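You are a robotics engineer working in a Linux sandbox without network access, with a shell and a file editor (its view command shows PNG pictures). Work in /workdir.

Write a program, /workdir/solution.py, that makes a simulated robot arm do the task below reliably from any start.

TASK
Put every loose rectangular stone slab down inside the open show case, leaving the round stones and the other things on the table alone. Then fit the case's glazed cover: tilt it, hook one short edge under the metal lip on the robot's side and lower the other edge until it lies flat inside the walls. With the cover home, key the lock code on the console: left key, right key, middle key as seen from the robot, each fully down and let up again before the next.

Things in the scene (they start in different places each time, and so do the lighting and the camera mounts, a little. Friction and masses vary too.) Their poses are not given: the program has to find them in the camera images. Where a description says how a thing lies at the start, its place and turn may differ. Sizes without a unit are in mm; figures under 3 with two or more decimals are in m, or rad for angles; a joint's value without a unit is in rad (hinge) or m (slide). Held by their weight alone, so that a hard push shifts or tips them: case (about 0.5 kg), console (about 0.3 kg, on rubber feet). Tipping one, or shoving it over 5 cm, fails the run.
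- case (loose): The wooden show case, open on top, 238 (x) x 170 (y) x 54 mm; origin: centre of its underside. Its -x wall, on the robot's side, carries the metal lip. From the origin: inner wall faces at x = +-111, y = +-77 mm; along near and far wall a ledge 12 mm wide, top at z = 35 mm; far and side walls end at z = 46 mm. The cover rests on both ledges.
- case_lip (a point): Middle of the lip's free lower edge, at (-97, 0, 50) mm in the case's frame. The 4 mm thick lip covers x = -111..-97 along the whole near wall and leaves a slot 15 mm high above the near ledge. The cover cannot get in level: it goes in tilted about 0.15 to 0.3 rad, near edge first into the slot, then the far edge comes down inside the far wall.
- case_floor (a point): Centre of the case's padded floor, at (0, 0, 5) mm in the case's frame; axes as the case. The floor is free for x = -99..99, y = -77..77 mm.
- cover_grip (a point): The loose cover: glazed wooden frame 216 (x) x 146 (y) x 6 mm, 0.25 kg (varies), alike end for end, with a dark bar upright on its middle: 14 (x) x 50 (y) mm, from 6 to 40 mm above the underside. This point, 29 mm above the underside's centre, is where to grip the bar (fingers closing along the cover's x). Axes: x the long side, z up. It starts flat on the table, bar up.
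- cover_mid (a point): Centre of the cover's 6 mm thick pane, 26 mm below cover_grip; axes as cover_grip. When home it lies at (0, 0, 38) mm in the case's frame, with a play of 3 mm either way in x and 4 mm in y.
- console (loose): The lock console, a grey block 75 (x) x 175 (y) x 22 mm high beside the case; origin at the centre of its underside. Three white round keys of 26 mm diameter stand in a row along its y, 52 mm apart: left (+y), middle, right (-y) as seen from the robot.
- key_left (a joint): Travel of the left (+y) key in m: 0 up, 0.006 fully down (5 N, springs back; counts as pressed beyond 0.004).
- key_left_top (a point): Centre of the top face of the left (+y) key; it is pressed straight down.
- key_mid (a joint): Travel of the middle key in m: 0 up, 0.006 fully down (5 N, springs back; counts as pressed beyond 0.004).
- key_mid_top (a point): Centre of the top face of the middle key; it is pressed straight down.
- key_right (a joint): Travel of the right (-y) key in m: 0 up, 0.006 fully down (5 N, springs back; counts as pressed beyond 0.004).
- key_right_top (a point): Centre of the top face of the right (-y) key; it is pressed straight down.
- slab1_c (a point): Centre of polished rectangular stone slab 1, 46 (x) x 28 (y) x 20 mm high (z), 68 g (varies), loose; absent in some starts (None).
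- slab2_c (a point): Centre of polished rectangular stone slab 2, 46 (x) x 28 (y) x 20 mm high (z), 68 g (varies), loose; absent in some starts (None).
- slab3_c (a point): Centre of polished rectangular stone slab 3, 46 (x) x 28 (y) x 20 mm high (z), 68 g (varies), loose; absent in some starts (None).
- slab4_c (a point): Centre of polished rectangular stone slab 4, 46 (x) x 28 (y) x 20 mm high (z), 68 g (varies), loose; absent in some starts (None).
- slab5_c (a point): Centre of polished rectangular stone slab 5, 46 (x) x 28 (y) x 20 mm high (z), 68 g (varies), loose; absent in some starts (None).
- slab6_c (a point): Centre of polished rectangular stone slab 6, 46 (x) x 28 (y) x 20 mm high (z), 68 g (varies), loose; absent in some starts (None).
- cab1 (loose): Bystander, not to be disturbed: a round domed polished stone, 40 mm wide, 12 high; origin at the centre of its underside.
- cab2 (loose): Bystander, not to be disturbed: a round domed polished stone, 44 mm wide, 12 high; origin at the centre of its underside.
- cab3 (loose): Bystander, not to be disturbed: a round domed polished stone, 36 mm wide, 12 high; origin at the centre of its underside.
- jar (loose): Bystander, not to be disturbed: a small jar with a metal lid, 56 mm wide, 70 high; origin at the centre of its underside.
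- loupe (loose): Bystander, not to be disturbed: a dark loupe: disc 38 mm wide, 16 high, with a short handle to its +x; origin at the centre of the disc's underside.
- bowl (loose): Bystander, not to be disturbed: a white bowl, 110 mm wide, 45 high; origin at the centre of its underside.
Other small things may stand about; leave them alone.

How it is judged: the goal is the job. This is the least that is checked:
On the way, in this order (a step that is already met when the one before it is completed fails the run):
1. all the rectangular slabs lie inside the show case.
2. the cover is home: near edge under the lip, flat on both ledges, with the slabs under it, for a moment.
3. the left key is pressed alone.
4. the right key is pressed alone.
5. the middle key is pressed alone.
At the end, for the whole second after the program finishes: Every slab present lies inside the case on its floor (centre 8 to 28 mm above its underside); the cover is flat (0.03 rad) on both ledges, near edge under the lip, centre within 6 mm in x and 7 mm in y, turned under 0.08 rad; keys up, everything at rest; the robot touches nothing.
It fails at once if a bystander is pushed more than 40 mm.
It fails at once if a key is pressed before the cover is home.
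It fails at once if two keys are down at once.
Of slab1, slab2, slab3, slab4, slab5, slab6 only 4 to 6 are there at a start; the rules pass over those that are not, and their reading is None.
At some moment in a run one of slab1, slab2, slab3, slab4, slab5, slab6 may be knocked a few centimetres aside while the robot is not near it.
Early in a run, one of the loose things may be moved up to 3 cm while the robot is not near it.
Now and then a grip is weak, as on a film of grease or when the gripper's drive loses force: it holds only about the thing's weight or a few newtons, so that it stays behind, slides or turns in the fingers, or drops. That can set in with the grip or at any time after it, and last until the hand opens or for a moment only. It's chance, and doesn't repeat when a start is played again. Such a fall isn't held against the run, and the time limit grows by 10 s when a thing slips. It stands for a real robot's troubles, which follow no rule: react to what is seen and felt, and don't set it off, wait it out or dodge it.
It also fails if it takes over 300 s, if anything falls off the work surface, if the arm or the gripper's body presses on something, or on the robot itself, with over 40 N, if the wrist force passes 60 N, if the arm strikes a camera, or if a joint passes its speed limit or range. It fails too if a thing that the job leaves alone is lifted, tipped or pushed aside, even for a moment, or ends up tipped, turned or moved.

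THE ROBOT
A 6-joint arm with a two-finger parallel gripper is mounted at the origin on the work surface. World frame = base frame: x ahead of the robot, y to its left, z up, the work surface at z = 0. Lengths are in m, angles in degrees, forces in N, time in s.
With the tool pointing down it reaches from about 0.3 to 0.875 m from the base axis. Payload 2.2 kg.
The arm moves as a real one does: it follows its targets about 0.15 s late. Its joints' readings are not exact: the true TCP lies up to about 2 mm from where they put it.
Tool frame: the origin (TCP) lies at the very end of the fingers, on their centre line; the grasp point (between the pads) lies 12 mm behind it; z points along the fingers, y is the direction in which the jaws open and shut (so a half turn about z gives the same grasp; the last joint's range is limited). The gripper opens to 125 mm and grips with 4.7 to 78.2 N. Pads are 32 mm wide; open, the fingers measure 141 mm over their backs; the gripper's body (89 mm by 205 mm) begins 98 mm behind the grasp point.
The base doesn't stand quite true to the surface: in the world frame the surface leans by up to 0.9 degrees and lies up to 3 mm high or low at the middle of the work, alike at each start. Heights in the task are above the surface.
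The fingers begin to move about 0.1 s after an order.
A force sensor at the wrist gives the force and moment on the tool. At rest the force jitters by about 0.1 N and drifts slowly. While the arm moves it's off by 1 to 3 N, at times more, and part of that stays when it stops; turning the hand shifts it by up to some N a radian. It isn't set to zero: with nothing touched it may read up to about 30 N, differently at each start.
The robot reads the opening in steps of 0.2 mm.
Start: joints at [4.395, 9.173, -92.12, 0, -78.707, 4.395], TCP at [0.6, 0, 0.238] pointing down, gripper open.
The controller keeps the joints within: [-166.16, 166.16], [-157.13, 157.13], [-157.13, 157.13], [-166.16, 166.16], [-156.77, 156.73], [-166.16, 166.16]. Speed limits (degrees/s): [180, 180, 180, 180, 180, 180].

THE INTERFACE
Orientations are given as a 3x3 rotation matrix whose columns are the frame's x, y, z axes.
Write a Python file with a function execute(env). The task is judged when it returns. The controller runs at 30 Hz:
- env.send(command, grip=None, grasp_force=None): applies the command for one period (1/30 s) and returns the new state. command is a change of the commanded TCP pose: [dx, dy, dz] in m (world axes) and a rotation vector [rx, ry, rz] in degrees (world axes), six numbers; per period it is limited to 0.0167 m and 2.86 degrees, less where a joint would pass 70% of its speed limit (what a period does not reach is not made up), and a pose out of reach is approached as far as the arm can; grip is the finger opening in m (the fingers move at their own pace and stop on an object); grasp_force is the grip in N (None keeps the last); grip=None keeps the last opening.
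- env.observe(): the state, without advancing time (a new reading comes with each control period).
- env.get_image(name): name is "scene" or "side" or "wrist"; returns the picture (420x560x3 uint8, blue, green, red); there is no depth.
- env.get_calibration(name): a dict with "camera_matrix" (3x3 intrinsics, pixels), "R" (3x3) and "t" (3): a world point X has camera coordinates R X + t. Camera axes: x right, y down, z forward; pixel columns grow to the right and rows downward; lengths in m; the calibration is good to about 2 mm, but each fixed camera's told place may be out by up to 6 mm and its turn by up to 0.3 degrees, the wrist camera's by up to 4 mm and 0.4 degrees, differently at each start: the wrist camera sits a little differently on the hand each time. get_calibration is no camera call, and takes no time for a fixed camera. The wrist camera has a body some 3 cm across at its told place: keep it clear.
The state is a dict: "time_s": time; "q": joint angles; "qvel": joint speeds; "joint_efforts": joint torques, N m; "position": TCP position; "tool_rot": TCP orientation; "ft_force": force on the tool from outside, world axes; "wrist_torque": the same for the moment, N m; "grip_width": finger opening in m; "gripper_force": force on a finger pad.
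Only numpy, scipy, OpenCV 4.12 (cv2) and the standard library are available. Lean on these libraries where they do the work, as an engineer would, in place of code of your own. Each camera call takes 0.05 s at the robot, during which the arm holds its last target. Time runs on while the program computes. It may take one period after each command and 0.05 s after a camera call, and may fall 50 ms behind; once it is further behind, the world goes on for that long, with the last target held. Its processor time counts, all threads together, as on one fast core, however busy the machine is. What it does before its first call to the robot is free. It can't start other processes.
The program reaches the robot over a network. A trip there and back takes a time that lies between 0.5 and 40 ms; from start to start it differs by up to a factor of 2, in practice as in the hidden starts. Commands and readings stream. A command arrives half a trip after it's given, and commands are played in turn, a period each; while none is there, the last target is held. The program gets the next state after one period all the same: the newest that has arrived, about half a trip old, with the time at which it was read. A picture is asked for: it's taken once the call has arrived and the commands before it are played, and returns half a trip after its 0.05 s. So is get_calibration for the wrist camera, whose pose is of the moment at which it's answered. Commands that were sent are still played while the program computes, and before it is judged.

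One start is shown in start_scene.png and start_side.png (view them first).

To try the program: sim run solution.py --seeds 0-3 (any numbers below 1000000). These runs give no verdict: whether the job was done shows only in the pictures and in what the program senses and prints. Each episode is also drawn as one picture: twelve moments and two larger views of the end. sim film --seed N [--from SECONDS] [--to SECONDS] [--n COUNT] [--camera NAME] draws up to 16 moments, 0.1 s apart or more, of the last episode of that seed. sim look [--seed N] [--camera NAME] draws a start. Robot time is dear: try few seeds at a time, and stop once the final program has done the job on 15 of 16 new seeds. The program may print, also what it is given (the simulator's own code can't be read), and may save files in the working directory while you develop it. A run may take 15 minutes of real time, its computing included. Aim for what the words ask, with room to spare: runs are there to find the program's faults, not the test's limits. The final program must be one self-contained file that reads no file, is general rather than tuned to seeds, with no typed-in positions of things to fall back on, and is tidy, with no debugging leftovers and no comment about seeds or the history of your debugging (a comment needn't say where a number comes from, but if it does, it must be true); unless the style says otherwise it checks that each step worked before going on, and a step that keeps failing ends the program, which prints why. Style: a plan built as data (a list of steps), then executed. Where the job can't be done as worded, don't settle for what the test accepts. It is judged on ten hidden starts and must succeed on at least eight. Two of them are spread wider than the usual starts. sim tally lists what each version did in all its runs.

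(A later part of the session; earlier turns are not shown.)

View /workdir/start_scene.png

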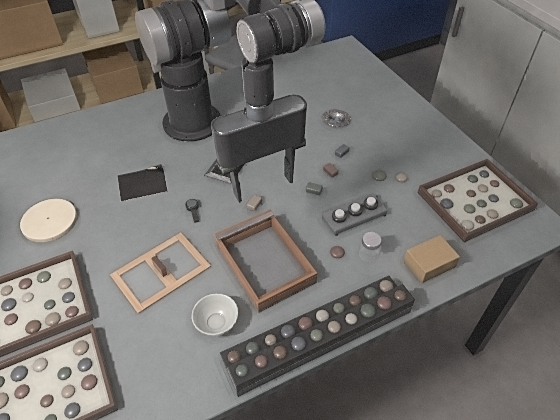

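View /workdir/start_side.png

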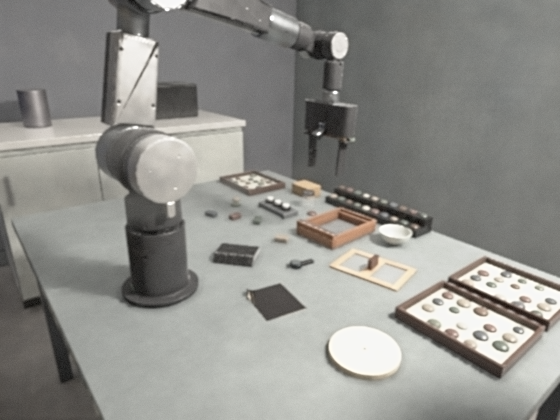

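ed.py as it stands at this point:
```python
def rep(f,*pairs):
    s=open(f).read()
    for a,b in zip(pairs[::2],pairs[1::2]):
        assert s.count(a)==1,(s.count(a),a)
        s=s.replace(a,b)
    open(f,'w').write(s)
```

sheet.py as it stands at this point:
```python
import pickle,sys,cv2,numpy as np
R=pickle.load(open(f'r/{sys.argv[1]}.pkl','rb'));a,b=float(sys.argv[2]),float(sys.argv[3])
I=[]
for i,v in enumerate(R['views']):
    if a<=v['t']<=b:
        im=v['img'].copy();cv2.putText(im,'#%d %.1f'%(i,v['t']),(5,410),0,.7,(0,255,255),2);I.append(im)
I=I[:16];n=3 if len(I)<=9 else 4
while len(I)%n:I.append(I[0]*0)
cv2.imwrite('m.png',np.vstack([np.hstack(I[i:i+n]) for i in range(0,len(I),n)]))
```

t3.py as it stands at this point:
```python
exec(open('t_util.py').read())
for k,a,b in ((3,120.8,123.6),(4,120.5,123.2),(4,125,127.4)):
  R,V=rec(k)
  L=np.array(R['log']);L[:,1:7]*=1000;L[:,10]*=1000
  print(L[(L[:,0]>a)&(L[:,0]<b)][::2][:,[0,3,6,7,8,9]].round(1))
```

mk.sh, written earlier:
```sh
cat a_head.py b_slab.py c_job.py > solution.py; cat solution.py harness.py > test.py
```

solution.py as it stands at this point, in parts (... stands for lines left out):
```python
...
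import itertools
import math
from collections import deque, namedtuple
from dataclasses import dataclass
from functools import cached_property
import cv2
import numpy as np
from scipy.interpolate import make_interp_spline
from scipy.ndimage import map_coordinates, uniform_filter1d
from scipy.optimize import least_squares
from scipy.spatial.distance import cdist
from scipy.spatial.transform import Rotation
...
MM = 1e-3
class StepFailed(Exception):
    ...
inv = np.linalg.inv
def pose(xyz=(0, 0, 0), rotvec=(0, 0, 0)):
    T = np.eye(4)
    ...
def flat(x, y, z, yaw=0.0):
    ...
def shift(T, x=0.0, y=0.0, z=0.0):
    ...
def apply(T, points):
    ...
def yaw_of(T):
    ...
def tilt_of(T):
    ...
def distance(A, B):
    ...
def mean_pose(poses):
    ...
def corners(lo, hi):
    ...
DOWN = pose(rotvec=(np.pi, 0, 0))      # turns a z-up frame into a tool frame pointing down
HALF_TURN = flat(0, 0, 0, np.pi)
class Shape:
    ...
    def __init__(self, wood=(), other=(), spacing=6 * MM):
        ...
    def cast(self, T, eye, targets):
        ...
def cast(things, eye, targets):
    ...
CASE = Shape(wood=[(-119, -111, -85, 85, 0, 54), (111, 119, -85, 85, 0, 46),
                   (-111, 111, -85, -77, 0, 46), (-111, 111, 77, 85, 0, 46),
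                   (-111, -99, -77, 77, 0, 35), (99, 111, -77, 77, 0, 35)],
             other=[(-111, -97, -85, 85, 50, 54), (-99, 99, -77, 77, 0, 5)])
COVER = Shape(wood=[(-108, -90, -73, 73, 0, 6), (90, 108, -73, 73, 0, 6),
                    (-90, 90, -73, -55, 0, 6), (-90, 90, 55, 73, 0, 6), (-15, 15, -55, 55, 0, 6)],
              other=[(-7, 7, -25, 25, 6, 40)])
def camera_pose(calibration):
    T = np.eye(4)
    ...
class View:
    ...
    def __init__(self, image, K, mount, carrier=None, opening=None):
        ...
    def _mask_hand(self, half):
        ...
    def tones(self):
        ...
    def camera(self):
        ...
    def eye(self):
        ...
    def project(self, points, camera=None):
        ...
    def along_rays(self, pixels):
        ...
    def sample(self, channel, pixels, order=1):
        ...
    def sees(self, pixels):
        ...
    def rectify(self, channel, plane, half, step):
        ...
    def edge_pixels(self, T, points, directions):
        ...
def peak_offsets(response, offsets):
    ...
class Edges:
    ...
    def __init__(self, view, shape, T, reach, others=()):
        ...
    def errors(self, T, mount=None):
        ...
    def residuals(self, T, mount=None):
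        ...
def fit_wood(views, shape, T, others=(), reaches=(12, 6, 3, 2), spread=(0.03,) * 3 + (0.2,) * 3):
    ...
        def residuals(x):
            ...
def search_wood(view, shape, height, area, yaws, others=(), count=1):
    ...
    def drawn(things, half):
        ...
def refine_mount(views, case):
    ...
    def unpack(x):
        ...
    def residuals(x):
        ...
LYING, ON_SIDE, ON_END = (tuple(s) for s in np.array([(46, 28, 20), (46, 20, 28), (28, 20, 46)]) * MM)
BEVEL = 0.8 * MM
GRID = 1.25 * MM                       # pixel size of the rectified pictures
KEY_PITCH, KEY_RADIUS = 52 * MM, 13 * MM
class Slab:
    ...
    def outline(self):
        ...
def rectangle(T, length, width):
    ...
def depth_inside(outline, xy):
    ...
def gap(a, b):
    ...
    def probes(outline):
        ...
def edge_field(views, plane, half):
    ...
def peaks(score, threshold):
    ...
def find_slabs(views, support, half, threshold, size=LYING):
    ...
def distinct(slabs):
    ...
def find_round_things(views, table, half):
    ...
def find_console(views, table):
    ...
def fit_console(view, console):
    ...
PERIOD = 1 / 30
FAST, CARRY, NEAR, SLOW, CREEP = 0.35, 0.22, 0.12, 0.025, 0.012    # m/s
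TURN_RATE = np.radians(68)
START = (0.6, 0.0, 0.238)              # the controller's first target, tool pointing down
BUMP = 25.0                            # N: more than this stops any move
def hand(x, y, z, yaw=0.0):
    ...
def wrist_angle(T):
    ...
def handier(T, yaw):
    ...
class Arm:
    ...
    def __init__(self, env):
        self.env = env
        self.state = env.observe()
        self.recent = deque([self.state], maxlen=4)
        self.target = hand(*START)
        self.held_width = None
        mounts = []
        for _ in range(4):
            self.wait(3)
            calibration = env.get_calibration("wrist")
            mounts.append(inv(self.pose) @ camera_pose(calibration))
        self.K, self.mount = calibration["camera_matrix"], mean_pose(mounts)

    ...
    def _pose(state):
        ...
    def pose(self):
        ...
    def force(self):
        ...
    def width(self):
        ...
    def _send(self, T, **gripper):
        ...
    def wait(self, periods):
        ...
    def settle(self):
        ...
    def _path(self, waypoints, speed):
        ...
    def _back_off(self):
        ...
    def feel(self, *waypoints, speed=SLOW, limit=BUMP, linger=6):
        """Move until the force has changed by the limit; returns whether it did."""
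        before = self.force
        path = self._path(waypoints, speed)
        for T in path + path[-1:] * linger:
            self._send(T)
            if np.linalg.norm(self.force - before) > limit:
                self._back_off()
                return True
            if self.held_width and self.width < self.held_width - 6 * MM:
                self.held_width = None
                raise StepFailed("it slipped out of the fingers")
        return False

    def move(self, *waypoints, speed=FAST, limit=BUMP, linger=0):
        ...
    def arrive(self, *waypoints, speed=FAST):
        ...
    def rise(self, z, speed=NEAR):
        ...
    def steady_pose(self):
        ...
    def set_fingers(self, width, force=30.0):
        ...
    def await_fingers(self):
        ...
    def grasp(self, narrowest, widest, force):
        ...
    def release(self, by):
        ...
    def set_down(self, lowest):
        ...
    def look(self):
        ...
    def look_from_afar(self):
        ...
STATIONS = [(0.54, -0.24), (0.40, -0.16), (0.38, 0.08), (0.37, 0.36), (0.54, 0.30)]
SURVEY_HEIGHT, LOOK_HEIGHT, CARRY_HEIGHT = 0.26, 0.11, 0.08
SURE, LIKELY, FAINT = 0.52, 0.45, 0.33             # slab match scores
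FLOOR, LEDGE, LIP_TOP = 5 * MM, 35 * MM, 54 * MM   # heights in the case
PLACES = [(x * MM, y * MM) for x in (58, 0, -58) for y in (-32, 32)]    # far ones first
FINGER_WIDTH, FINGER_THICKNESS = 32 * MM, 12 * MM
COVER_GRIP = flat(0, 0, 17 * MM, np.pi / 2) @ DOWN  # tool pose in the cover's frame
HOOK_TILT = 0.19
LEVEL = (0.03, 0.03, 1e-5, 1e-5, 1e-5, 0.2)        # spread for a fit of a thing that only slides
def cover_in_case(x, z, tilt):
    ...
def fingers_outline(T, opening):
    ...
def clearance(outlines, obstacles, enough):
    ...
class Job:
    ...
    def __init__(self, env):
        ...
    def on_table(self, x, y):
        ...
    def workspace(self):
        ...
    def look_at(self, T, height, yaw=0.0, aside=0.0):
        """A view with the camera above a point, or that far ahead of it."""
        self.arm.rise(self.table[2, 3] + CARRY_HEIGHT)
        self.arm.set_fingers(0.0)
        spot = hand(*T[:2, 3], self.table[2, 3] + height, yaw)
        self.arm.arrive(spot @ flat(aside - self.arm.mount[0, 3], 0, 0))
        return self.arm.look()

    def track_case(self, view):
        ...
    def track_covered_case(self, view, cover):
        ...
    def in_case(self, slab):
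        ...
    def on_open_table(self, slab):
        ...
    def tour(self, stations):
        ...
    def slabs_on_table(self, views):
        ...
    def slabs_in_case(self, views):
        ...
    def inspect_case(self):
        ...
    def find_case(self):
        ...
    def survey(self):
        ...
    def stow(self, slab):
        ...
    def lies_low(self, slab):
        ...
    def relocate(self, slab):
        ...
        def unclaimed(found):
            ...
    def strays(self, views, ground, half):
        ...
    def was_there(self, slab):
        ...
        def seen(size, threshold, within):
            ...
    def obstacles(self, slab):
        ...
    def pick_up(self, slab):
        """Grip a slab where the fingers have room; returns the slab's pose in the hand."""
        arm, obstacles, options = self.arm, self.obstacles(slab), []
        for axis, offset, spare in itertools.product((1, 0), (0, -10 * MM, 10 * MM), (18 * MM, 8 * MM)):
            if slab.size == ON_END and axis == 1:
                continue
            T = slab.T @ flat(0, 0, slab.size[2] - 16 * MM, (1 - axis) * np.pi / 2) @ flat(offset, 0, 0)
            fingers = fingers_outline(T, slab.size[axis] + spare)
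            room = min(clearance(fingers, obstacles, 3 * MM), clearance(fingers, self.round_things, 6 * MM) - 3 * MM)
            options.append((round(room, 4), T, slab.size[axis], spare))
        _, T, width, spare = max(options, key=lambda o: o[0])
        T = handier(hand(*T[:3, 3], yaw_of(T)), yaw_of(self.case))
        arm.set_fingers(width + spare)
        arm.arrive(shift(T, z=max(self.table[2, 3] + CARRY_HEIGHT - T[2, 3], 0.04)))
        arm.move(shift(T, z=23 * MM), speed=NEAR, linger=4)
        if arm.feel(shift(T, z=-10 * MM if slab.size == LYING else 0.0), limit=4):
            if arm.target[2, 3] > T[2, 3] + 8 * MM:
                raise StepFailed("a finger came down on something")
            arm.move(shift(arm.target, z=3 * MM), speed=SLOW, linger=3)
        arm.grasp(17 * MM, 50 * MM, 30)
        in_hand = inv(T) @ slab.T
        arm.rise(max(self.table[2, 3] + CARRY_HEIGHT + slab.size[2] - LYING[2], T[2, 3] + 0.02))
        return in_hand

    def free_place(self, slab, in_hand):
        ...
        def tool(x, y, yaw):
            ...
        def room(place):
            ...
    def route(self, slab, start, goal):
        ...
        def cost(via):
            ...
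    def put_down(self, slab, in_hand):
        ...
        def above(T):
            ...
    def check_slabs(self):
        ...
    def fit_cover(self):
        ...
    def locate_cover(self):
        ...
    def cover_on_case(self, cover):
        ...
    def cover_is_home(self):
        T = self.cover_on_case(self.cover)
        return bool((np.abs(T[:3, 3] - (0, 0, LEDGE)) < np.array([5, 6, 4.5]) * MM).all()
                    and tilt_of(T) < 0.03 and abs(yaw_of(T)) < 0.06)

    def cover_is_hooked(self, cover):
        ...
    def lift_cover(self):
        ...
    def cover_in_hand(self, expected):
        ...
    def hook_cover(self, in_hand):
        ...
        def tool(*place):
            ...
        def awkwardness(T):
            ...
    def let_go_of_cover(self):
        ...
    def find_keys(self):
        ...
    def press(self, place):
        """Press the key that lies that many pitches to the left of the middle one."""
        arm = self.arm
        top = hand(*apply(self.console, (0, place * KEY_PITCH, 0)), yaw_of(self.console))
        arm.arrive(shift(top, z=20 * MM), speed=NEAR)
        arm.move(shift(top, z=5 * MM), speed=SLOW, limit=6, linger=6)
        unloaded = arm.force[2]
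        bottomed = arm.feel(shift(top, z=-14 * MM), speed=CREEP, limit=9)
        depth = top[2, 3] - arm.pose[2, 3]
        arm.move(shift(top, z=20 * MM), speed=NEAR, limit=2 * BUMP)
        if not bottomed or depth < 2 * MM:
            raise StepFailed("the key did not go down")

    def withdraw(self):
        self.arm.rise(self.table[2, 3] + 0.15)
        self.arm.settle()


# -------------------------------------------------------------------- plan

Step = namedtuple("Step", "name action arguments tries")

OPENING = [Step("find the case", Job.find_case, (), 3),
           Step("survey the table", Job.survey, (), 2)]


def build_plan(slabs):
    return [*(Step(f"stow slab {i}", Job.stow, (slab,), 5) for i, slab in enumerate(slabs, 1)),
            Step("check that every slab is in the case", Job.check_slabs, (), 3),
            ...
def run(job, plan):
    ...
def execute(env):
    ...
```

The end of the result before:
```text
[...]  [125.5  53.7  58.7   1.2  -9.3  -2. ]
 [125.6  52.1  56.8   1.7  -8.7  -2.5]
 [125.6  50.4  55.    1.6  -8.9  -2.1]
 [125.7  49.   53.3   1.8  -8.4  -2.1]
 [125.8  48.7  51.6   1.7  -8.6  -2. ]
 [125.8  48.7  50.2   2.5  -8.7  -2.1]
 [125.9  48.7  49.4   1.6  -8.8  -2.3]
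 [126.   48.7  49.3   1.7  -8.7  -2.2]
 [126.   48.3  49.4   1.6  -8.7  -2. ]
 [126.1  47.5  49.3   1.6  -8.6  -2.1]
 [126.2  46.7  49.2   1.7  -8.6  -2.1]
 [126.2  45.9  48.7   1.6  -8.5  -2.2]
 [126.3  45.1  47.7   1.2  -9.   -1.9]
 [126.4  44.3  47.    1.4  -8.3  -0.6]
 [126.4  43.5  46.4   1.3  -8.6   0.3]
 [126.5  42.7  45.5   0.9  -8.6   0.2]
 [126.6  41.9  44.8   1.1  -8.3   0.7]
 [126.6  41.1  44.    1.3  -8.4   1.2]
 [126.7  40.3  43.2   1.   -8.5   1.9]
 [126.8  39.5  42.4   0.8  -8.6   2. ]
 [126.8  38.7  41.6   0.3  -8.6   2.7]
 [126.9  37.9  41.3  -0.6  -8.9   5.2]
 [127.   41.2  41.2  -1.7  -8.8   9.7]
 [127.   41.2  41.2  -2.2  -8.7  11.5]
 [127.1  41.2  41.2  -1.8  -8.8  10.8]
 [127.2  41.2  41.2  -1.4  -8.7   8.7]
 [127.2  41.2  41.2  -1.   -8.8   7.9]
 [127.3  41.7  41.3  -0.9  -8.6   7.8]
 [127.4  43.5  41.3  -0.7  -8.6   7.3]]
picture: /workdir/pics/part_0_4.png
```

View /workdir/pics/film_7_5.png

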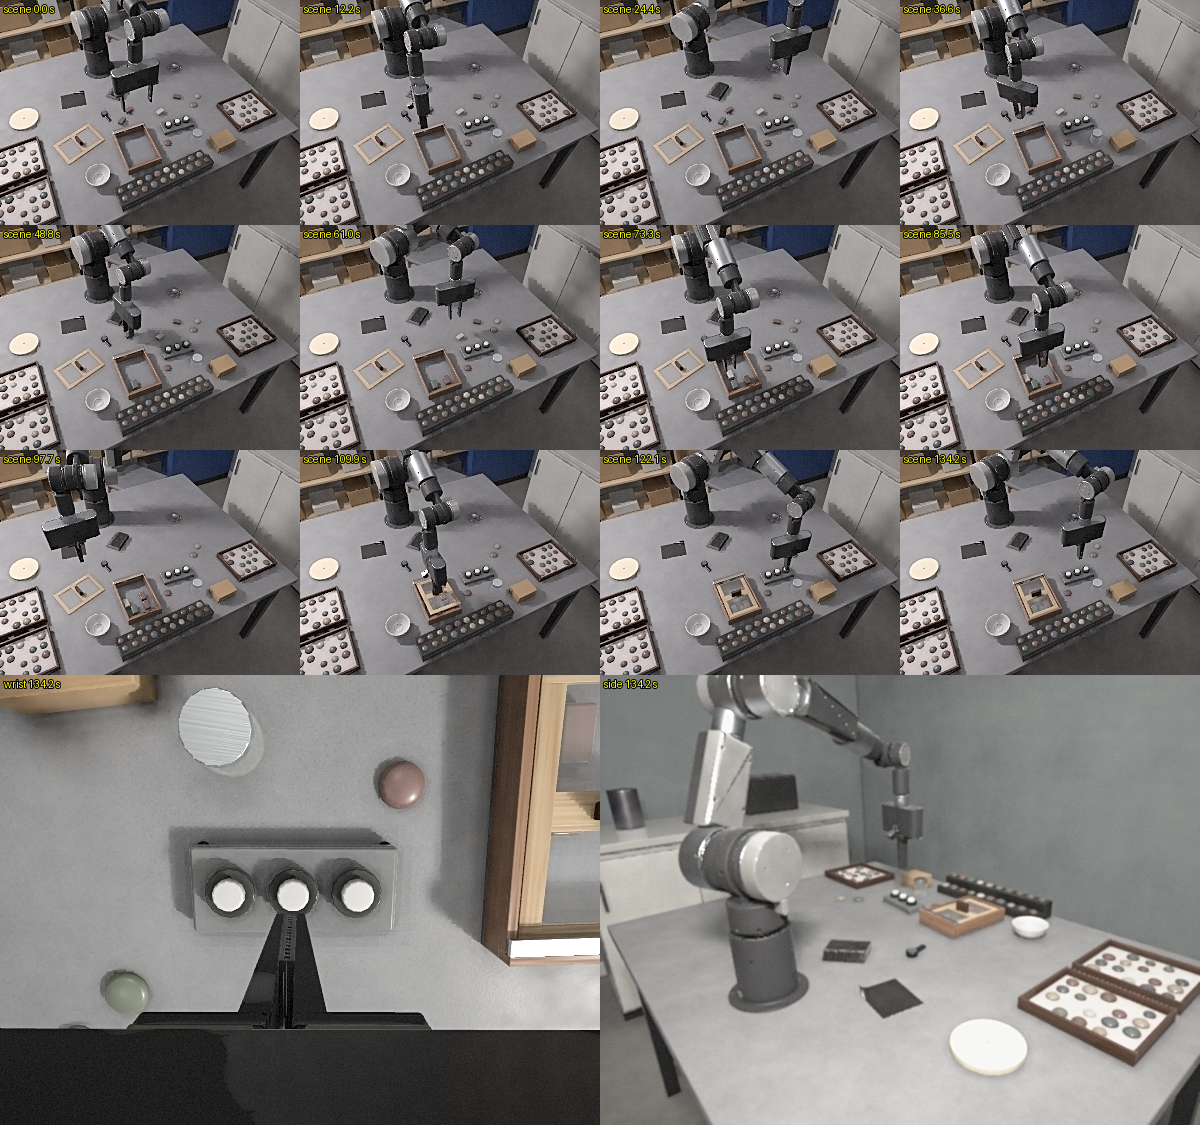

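```bash
cd /workdir; python3 - <<'E'
from ed import rep
rep('c_job.py',
'''        arm.arrive(shift(top, z=20 * MM), speed=NEAR)
        arm.move(shift(top, z=5 * MM), speed=SLOW, limit=6, linger=6)
        unloaded = arm.force[2]
        bottomed = arm.feel(shift(top, z=-14 * MM), speed=CREEP, limit=9)
        depth = top[2, 3] - arm.pose[2, 3]
        arm.move(shift(top, z=20 * MM), speed=NEAR, limit=2 * BUMP)
        if not bottomed or depth < 2 * MM:
            raise StepFailed("the key did not go down")
''','''        arm.arrive(shift(top, z=22 * MM), speed=NEAR)
        arm.move(shift(top, z=10 * MM), speed=SLOW, limit=6, linger=6)
        bottomed = arm.feel(shift(top, z=-14 * MM), speed=CREEP, limit=9)
        heights, forces = np.array(arm.felt).T
        arm.move(shift(top, z=22 * MM), speed=NEAR, limit=2 * BUMP, linger=6)
        # A key gives way like a spring before it stops; anything else stops the hand at once.
        springy = forces[np.abs(heights - heights[-1] - 2.5 * MM) < 1.5 * MM]
        if not bottomed or not springy.size or springy.mean() - np.median(forces[:10]) < 1.2:
            raise StepFailed("the key did not go down")
''',
'''        before = self.force
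''','''        before, self.felt = self.force, []
''',
'''            self._send(T)
            if np''','''            self._send(T)
            self.felt.append((self.pose[2, 3], self.force[2]))
            if np''',
'''        self.held_width = None
        mounts''','''        self.held_width = None         # least width of the thing in the fingers
        self.felt = []                 # (height, upward force) through the last move
        mounts''',
'np.array([5, 6, 4.5])','np.array([5, 6, 6.5])',
'''        spot = hand(*T[:2, 3], self.table[2, 3] + height, yaw)
        self.arm.arrive(spot @ flat(aside - self.arm.mount[0, 3], 0, 0))
''','''        bearing = np.arctan2(T[1, 3], T[0, 3])
        spots = [hand(*T[:2, 3], self.table[2, 3] + height, a) @ flat(aside - self.arm.mount[0, 3], 0, 0)
                 for a in (yaw, bearing - np.copysign(np.pi / 2, bearing))]
        self.arm.arrive(spots[0] if np.hypot(*spots[0][:2, 3]) > 0.32 else spots[1])
''',
'''            options.append((round(room, 4), T, slab.size[axis], spare))
        _, T, width, spare = max(options, key=lambda o: o[0])
''','''            options.append((round(room, 4) - (axis == slab.blocked_axis), T, axis, spare))
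        _, T, axis, spare = max(options, key=lambda o: o[0])
''',
'arm.set_fingers(width + spare)','arm.set_fingers(slab.size[axis] + spare)',
'''                raise StepFailed("a finger''','''                slab.blocked_axis = axis
                raise StepFailed("a finger''',
'''           Step("survey the table", Job.survey, (), 2)]''','''           Step("survey the table", Job.survey, (), 2),
           Step("look at the case again", Job.inspect_case, (), 2)]''',
)
rep('b_slab.py','''last seen
''','''last seen
    blocked_axis: int = -1             # gripping along this axis, a finger met something
''','42 * MM','45 * MM')
E
cat > fault.py <<'E'
def cx(j): return apply(inv(j.case),j.arm.pose[:3,3])*1000
def slabheld(j): return j.arm.held_width and j.arm.held_width>.015
def covheld(j): return j.arm.held_width and j.arm.held_width<.015
FAULTS=__F__
_snd=Arm._send;ST=dict(n=0,cool=0)
def _send(self,T,**g):
    j=REC.get('job')
    if not self.held_width: ST['cool']=0
    if ST['n']:
        ST['n']-=1
        if not ST['n'] and not g and self.held_width: g=dict(grip=0.0)
    elif j and FAULTS and not ST['cool'] and j.case is not None and FAULTS[0](j):
        FAULTS.pop(0);ST.update(n=6,cool=1);g=dict(grip=self.width+.008);print('  DROP at',self.state['time_s'],cx(j))
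    _snd(self,T,**g)
Arm._send=_send
E
cat > mkf.py <<'E'
import sys
open('testf.py','w').write(open('test.py').read().replace('#FAULT',open('fault.py').read().replace('__F__',sys.argv[1])))
E
sh mk.sh; python3 mkf.py "[lambda j:slabheld(j) and cx(j)[2]>70 and -175<cx(j)[0]<-160, lambda j:slabheld(j) and cx(j)[2]>70 and -150<cx(j)[0]<-138 and abs(cx(j)[1])<50, lambda j:slabheld(j) and cx(j)[2]>70 and -125<cx(j)[0]<-110 and abs(cx(j)[1])<50, lambda j:slabheld(j) and cx(j)[2]>70 and -100<cx(j)[0]<-85 and abs(cx(j)[1])<50,lambda j:covheld(j) and cx(j)[2]>90 and cx(j)[1]>-130,lambda j:covheld(j) and 80<cx(j)[2]<95 and abs(cx(j)[1])<3]"; time sim run testf.py --seeds 6
```

```text
seed 6: ran (185.9 s, 7.7 s of it while the program computed)
  peaks (forces smoothed over 0.04 s; joint_speed as a share of its limit): {'wrist_N': 21.52, 'joint_speed': 0.55}
  printed:
      9.3 s  find the case: done
      table [(412, 247, 5, 20, 0.73), (428, -70, 6, 20, 0.68), (429, 37, 6, 20, 0.67), (502, 117, 5, 20, 0.66), (311, 292, 5, 20, 0.59)]
     17.4 s  survey the table: done
     22.2 s  look at the case again: done
      reloc True [(428, -70, 6, 20, 0.72)]
      DROP at 30.5167 [-169.96  -11.74   78.78]
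     31.4 s  stow slab 1, try 1: it slipped out of the fingers
      strays []
      reloc False [(580, -158, 6, 20, 0.72)]
      in case [] [657.4, -126.6, 5.4, -0.3, 0.3, -2.1]
     35.4 s  stow slab 1: done
      reloc True [(429, 38, 6, 20, 0.78)]
      DROP at 44.6583 [-146.94  -23.75   78.51]
     45.6 s  stow slab 2, try 1: it slipped out of the fingers
      strays [(547, -154, 60, 20, 0.6)]
      reloc True [(547, -154, 60, 20, 0.6)]
      in case [0.82] [657.3, -126.7, 5.5, -0.3, 0.3, -2.1]
     61.3 s  stow slab 2: done
      reloc True [(511, 160, 5, 20, 0.74)]
      DROP at 70.1167 [-121.68   32.67   80.16]
     71.0 s  stow slab 3, try 1: it slipped out of the fingers
      strays [(714, -161, 10, 20, 0.75), (642, -80, 10, 28, 0.74)]
      reloc True [(642, -80, 10, 28, 0.74)]
      in case [0.81, 0.73] [657.3, -126.7, 5.5, -0.3, 0.3, -2.1]
     74.9 s  stow slab 3: done
      reloc True [(412, 247, 5, 20, 0.82)]
      DROP at 84.8583 [-99.71  31.38  79.5 ]
     85.8 s  stow slab 4, try 1: it slipped out of the fingers
      strays [(610, -131, 11, 20, 0.8), (714, -161, 10, 20, 0.74), (642, -81, 10, 20, 0.74)]
      reloc True [(610, -131, 11, 20, 0.8)]
      in case [0.81, 0.81, 0.73] [657.2, -126.8, 5.5, -0.3, 0.3, -2.1]
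     89.7 s  stow slab 4: done
      reloc True [(310, 292, 5, 20, 0.7)]
      in case [0.81, 0.79, 0.75, 0.73] [657.4, -126.6, 5.5, -0.3, 0.3, -2.1]
    106.5 s  stow slab 5: done
      table [(479, -157, 7, 20, 0.72)]
      in case [0.82, 0.81, 0.74, 0.7] [657.1, -126.7, 5.5, -0.3, 0.3, -2.0]
      reloc True [(479, -157, 7, 20, 0.73)]
      in case [0.82, 0.81, 0.76, 0.76, 0.72] [657.5, -126.8, 5.5, -0.3, 0.3, -2.1]
    130.9 s  check that every slab is in the case: done
      cover [-208.5, -228.2, -0.1, -0.4, -0.2, 19.4]
      in hand 137.7 [0.4, 0.1, -1.3, -0.5, 0.0, 0.1] edge [-311.6, -264.6, 78.7, 0.1, -0.2, 19.5]
      DROP at 138.8 [-107.63 -125.02  102.05]
    140.5 s  fit the cover, try 1: it slipped out of the fingers
      cover [-72.6, -91.0, 52.5, 2.0, 2.4, 8.9]
      in hand 147.7 [0.4, 0.0, -1.1, -0.2, 0.0, 0.1] edge [-180.3, -108.1, 85.6, 2.3, 2.4, 9.1]
      in hand 149.2 [0.5, 0.0, -0.7, -0.1, 0.0, 0.1] edge [-86.9, -0.7, 67.1, -0.1, -10.9, -0.1]
      DROP at 149.85 [16.2  -0.17 94.84]
    151.6 s  fit the cover, try 2: it slipped out of the fingers
      cover [21.3, -0.5, 35.3, 0.0, -7.0, -0.1]
      in hand 157.7 [0.4, -0.4, 0.2, -0.1, 0.0, 0.1] edge [-86.6, -0.2, 69.9, 0.1, -7.0, 0.1]
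      in hand 158.6 [0.4, -0.4, 0.1, -0.1, -0.0, 0.1] edge [-86.7, -0.0, 66.6, 0.0, -10.9, 0.0]
      in hand 160.1 [0.4, -0.4, 0.2, -0.1, -0.0, 0.1] edge [-86.9, -0.2, 40.7, 0.0, -10.9, -0.1]
      in hand 161.9 [0.4, -0.4, 0.1, -0.1, -0.0, 0.1] edge [-108.5, 0.1, 39.0, -0.1, -10.9, -0.0]
      cover [-0.5, -0.0, 37.0, -0.6, -0.8, 0.0]
    166.1 s  fit the cover: done
      keys [663.8, 163.2, 47.1, 0.0, 0.0, 0.1]
    168.4 s  find the keys: done
    173.6 s  press the left key: done
    178.6 s  press the right key: done
    183.2 s  press the middle key: done
    184.6 s  withdraw: done
    The job is done.
    rec 5
seed 6 drawn, picture: /workdir/pics/film_8_6.png
1 run

real	3m13.443s
user	0m0.039s
sys	0m0.008s
```

```bash
cd /workdir; python3 sheet.py 5 30 107; cp m.png m1.png; sim film --seed 6 --from 138 --to 186 --n 12
```

View /workdir/m1.png

View /workdir/pics/film_8_6.png

```text
picture: /workdir/pics/part_1_6.png
```

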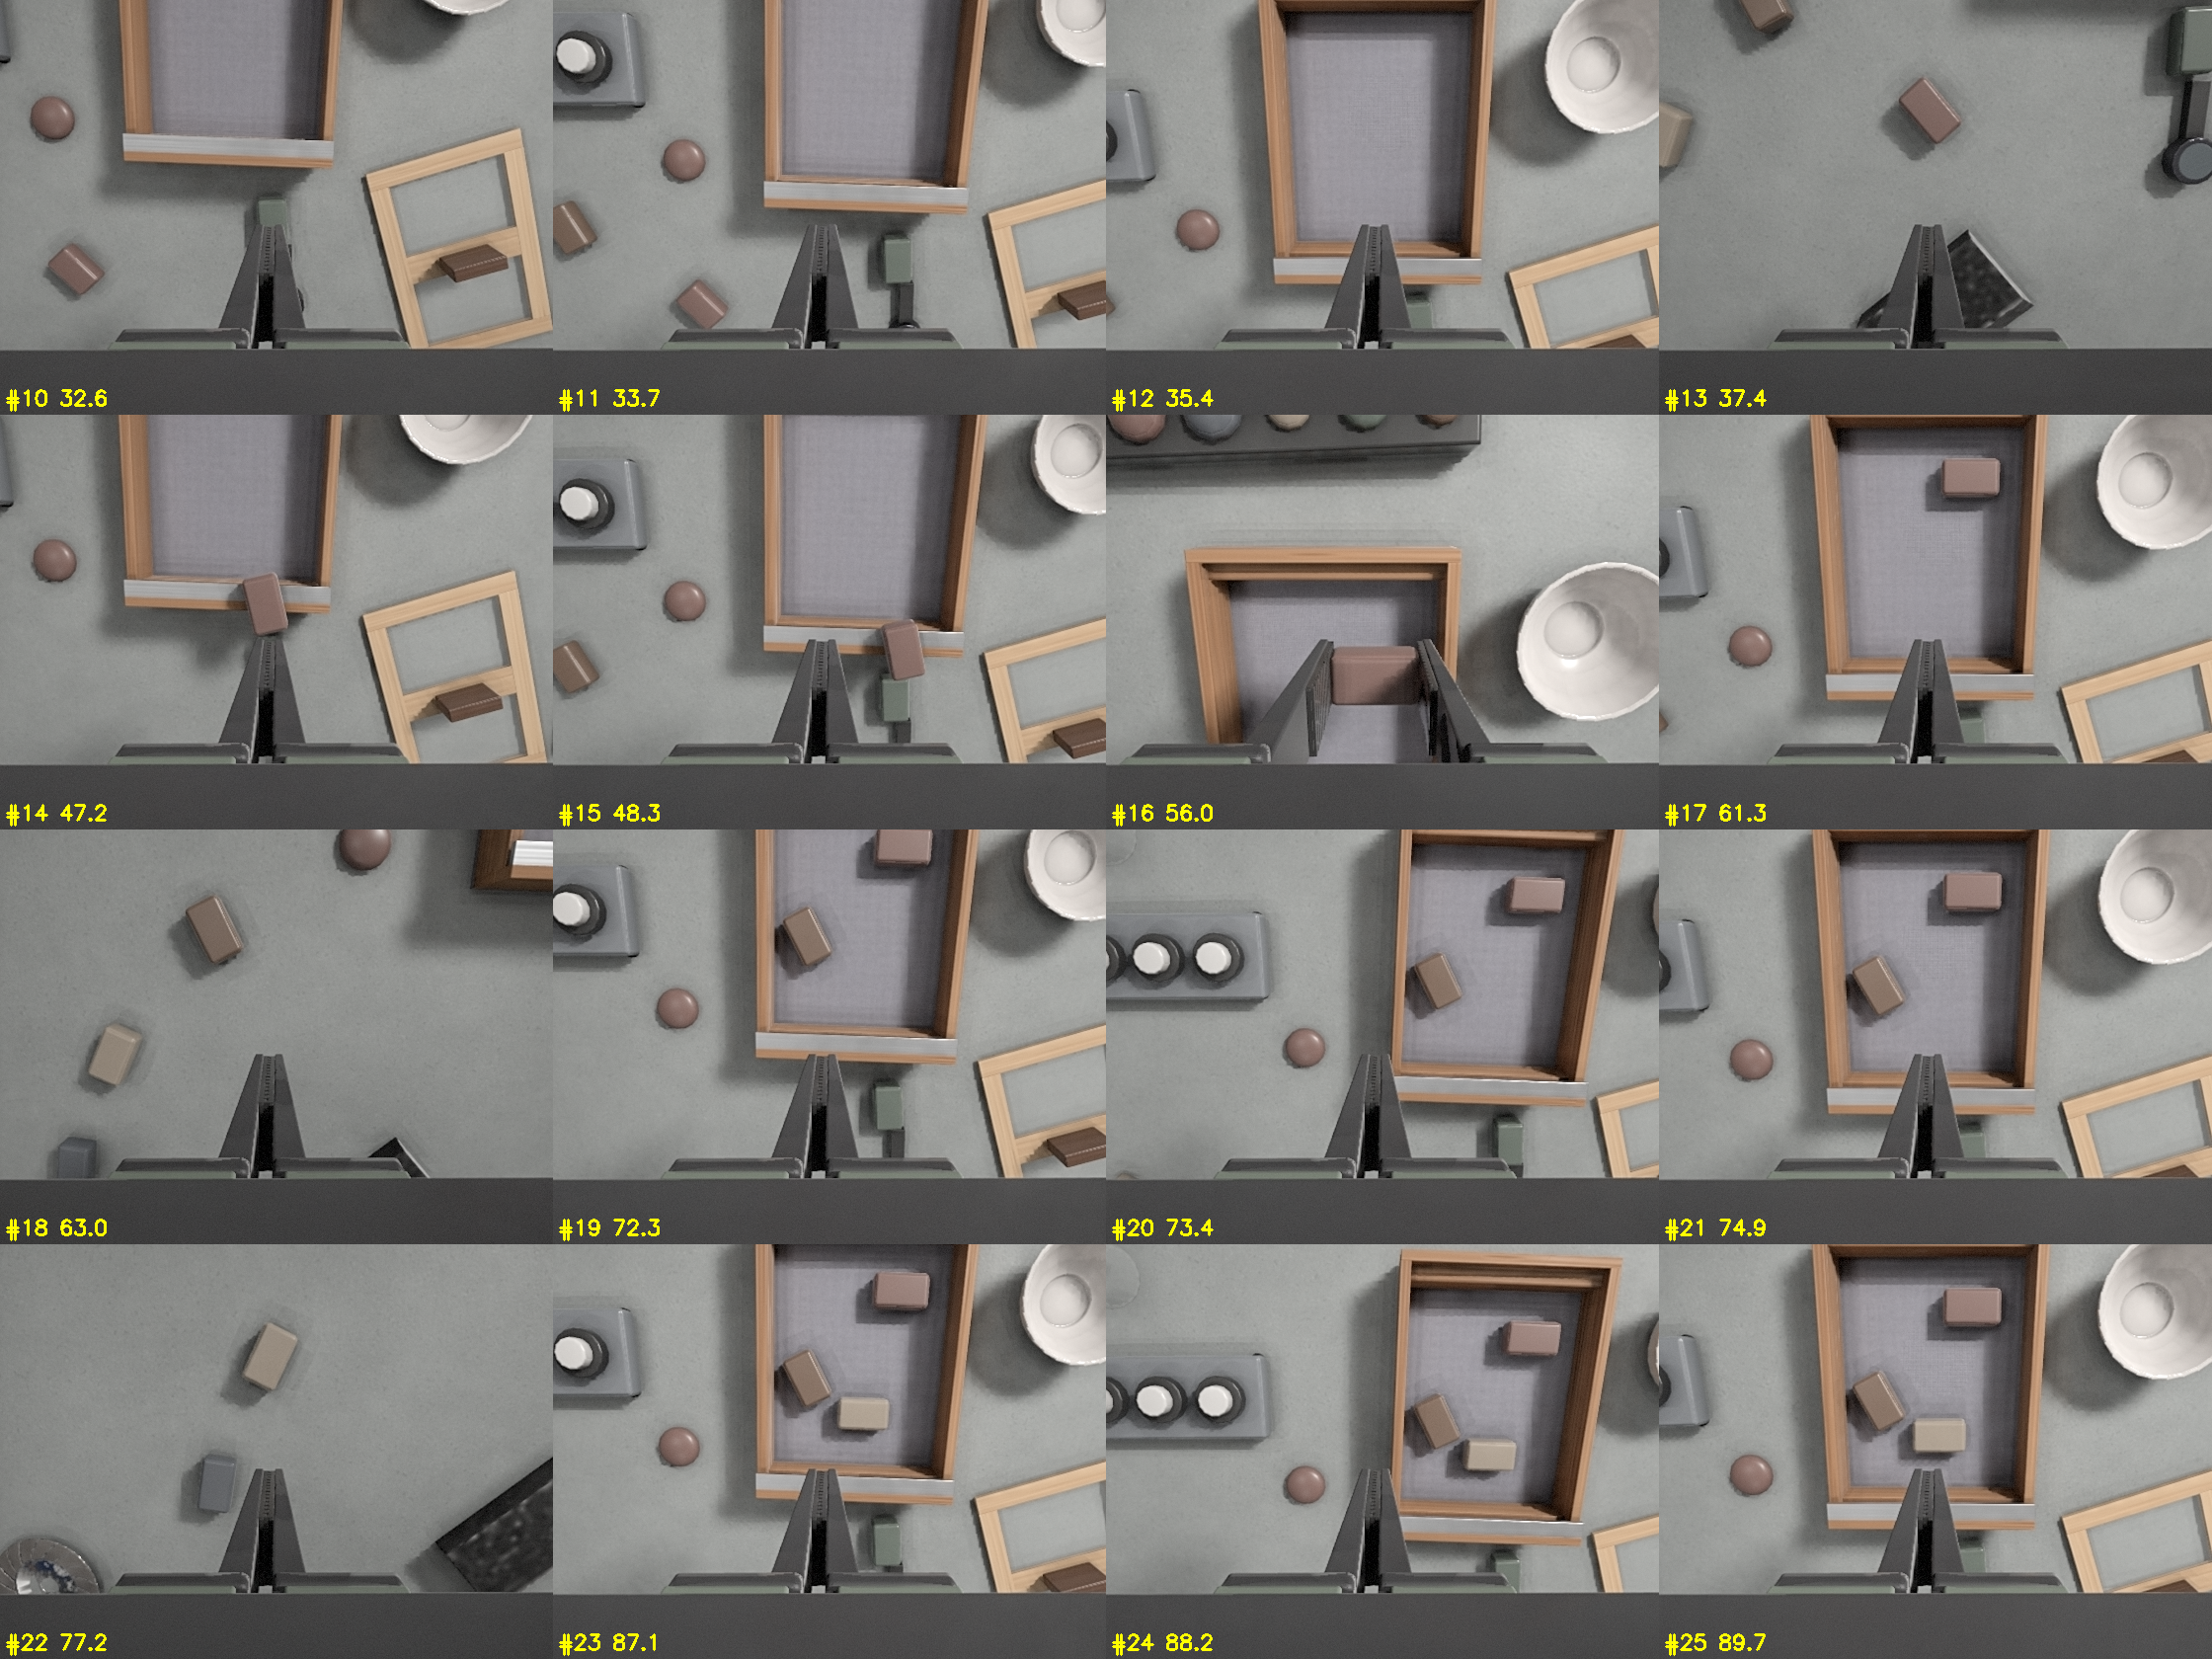

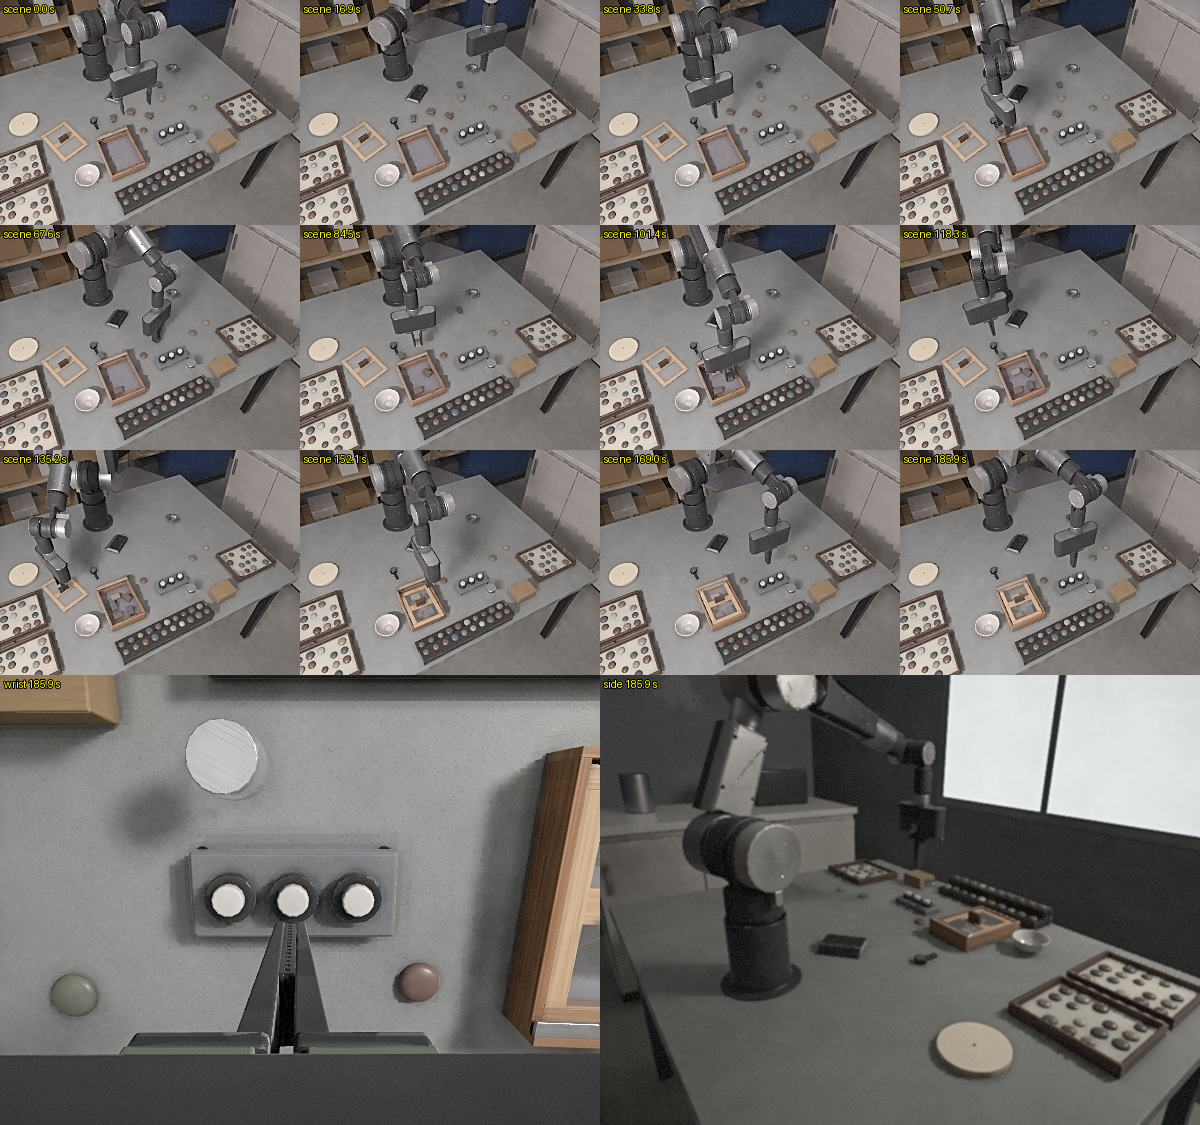

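```bash
cd /workdir; cat > t3.py <<'E'
exec(open('t_util.py').read())
for k in (1,2,3,4,5):
  R,V=rec(k);C=R['case'];F=C@flat(0,0,FLOOR);room=rectangle(C,.198,.154)
  for v in V:
    if abs(v.carrier[2,3]-C[2,3]-.14)<.004 and np.linalg.norm(v.eye[:2]-C[:2,3])<.04:
      f=[s for z in (LYING,ON_SIDE) for s in find_slabs([v],F,.12,.25,z)]
      f=distinct(s for s in f if min(depth_inside(room,p) for p in s.outline)>-.003)
      print(k,[(round(s.score,2),int(s.size[2]*1000)) for s in f])
E
python3 t3.py; rm pics/look_*; for s in $(seq 100 119); do sim look --seed $s --camera scene; done > looks.txt; python3 -c "
import cv2,numpy as np
I=[cv2.imread(l.split()[1])[110:370,60:500] for l in open('looks.txt')]
cv2.imwrite('m.png',np.vstack([np.hstack(I[i:i+4]) for i in range(0,20,4)]))"
```

View /workdir/m.png

```text
1 [(0.8, 20), (0.61, 28)]
1 [(0.78, 20), (0.75, 28), (0.62, 28)]
1 [(0.83, 20), (0.8, 20), (0.75, 28), (0.65, 28), (0.64, 28), (0.61, 28), (0.41, 20)]
2 [(0.79, 20), (0.63, 28)]
2 [(0.78, 20), (0.77, 28), (0.62, 28), (0.6, 28)]
2 [(0.83, 20), (0.78, 20), (0.76, 28), (0.64, 28), (0.63, 28), (0.61, 28), (0.46, 20)]
2 [(0.84, 20), (0.82, 20), (0.77, 20), (0.76, 28), (0.62, 28), (0.62, 28), (0.61, 28), (0.39, 20)]
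2 [(0.85, 20), (0.82, 20), (0.79, 20), (0.73, 28), (0.62, 28), (0.62, 28), (0.6, 28), (0.37, 20)]
3 [(0.8, 20), (0.65, 28)]
3 [(0.8, 20), (0.76, 20), (0.65, 28), (0.63, 28)]
3 [(0.84, 20), (0.79, 20), (0.78, 20), (0.64, 28), (0.64, 28), (0.63, 28), (0.4, 20)]
3 [(0.84, 20), (0.78, 28), (0.78, 28), (0.76, 20), (0.65, 28), (0.64, 28), (0.44, 20)]
3 [(0.84, 20), (0.79, 20), (0.77, 28), (0.77, 20), (0.65, 28), (0.64, 28), (0.62, 28), (0.42, 20)]
4 [(0.79, 20)]
4 [(0.82, 20), (0.79, 20)]
4 [(0.84, 20), (0.8, 20), (0.77, 20)]
4 [(0.81, 20), (0.8, 20), (0.79, 28), (0.74, 20)]
4 [(0.82, 20), (0.81, 28), (0.8, 20), (0.74, 20)]
5 []
5 []
5 [(0.81, 20)]
5 [(0.8, 20), (0.73, 20)]
5 [(0.82, 20), (0.81, 20), (0.74, 20)]
5 [(0.81, 20), (0.8, 20), (0.75, 20), (0.71, 28)]
5 [(0.82, 20), (0.82, 20), (0.74, 20), (0.71, 20)]
5 [(0.81, 20), (0.81, 20), (0.76, 20), (0.76, 20), (0.71, 20)]
```

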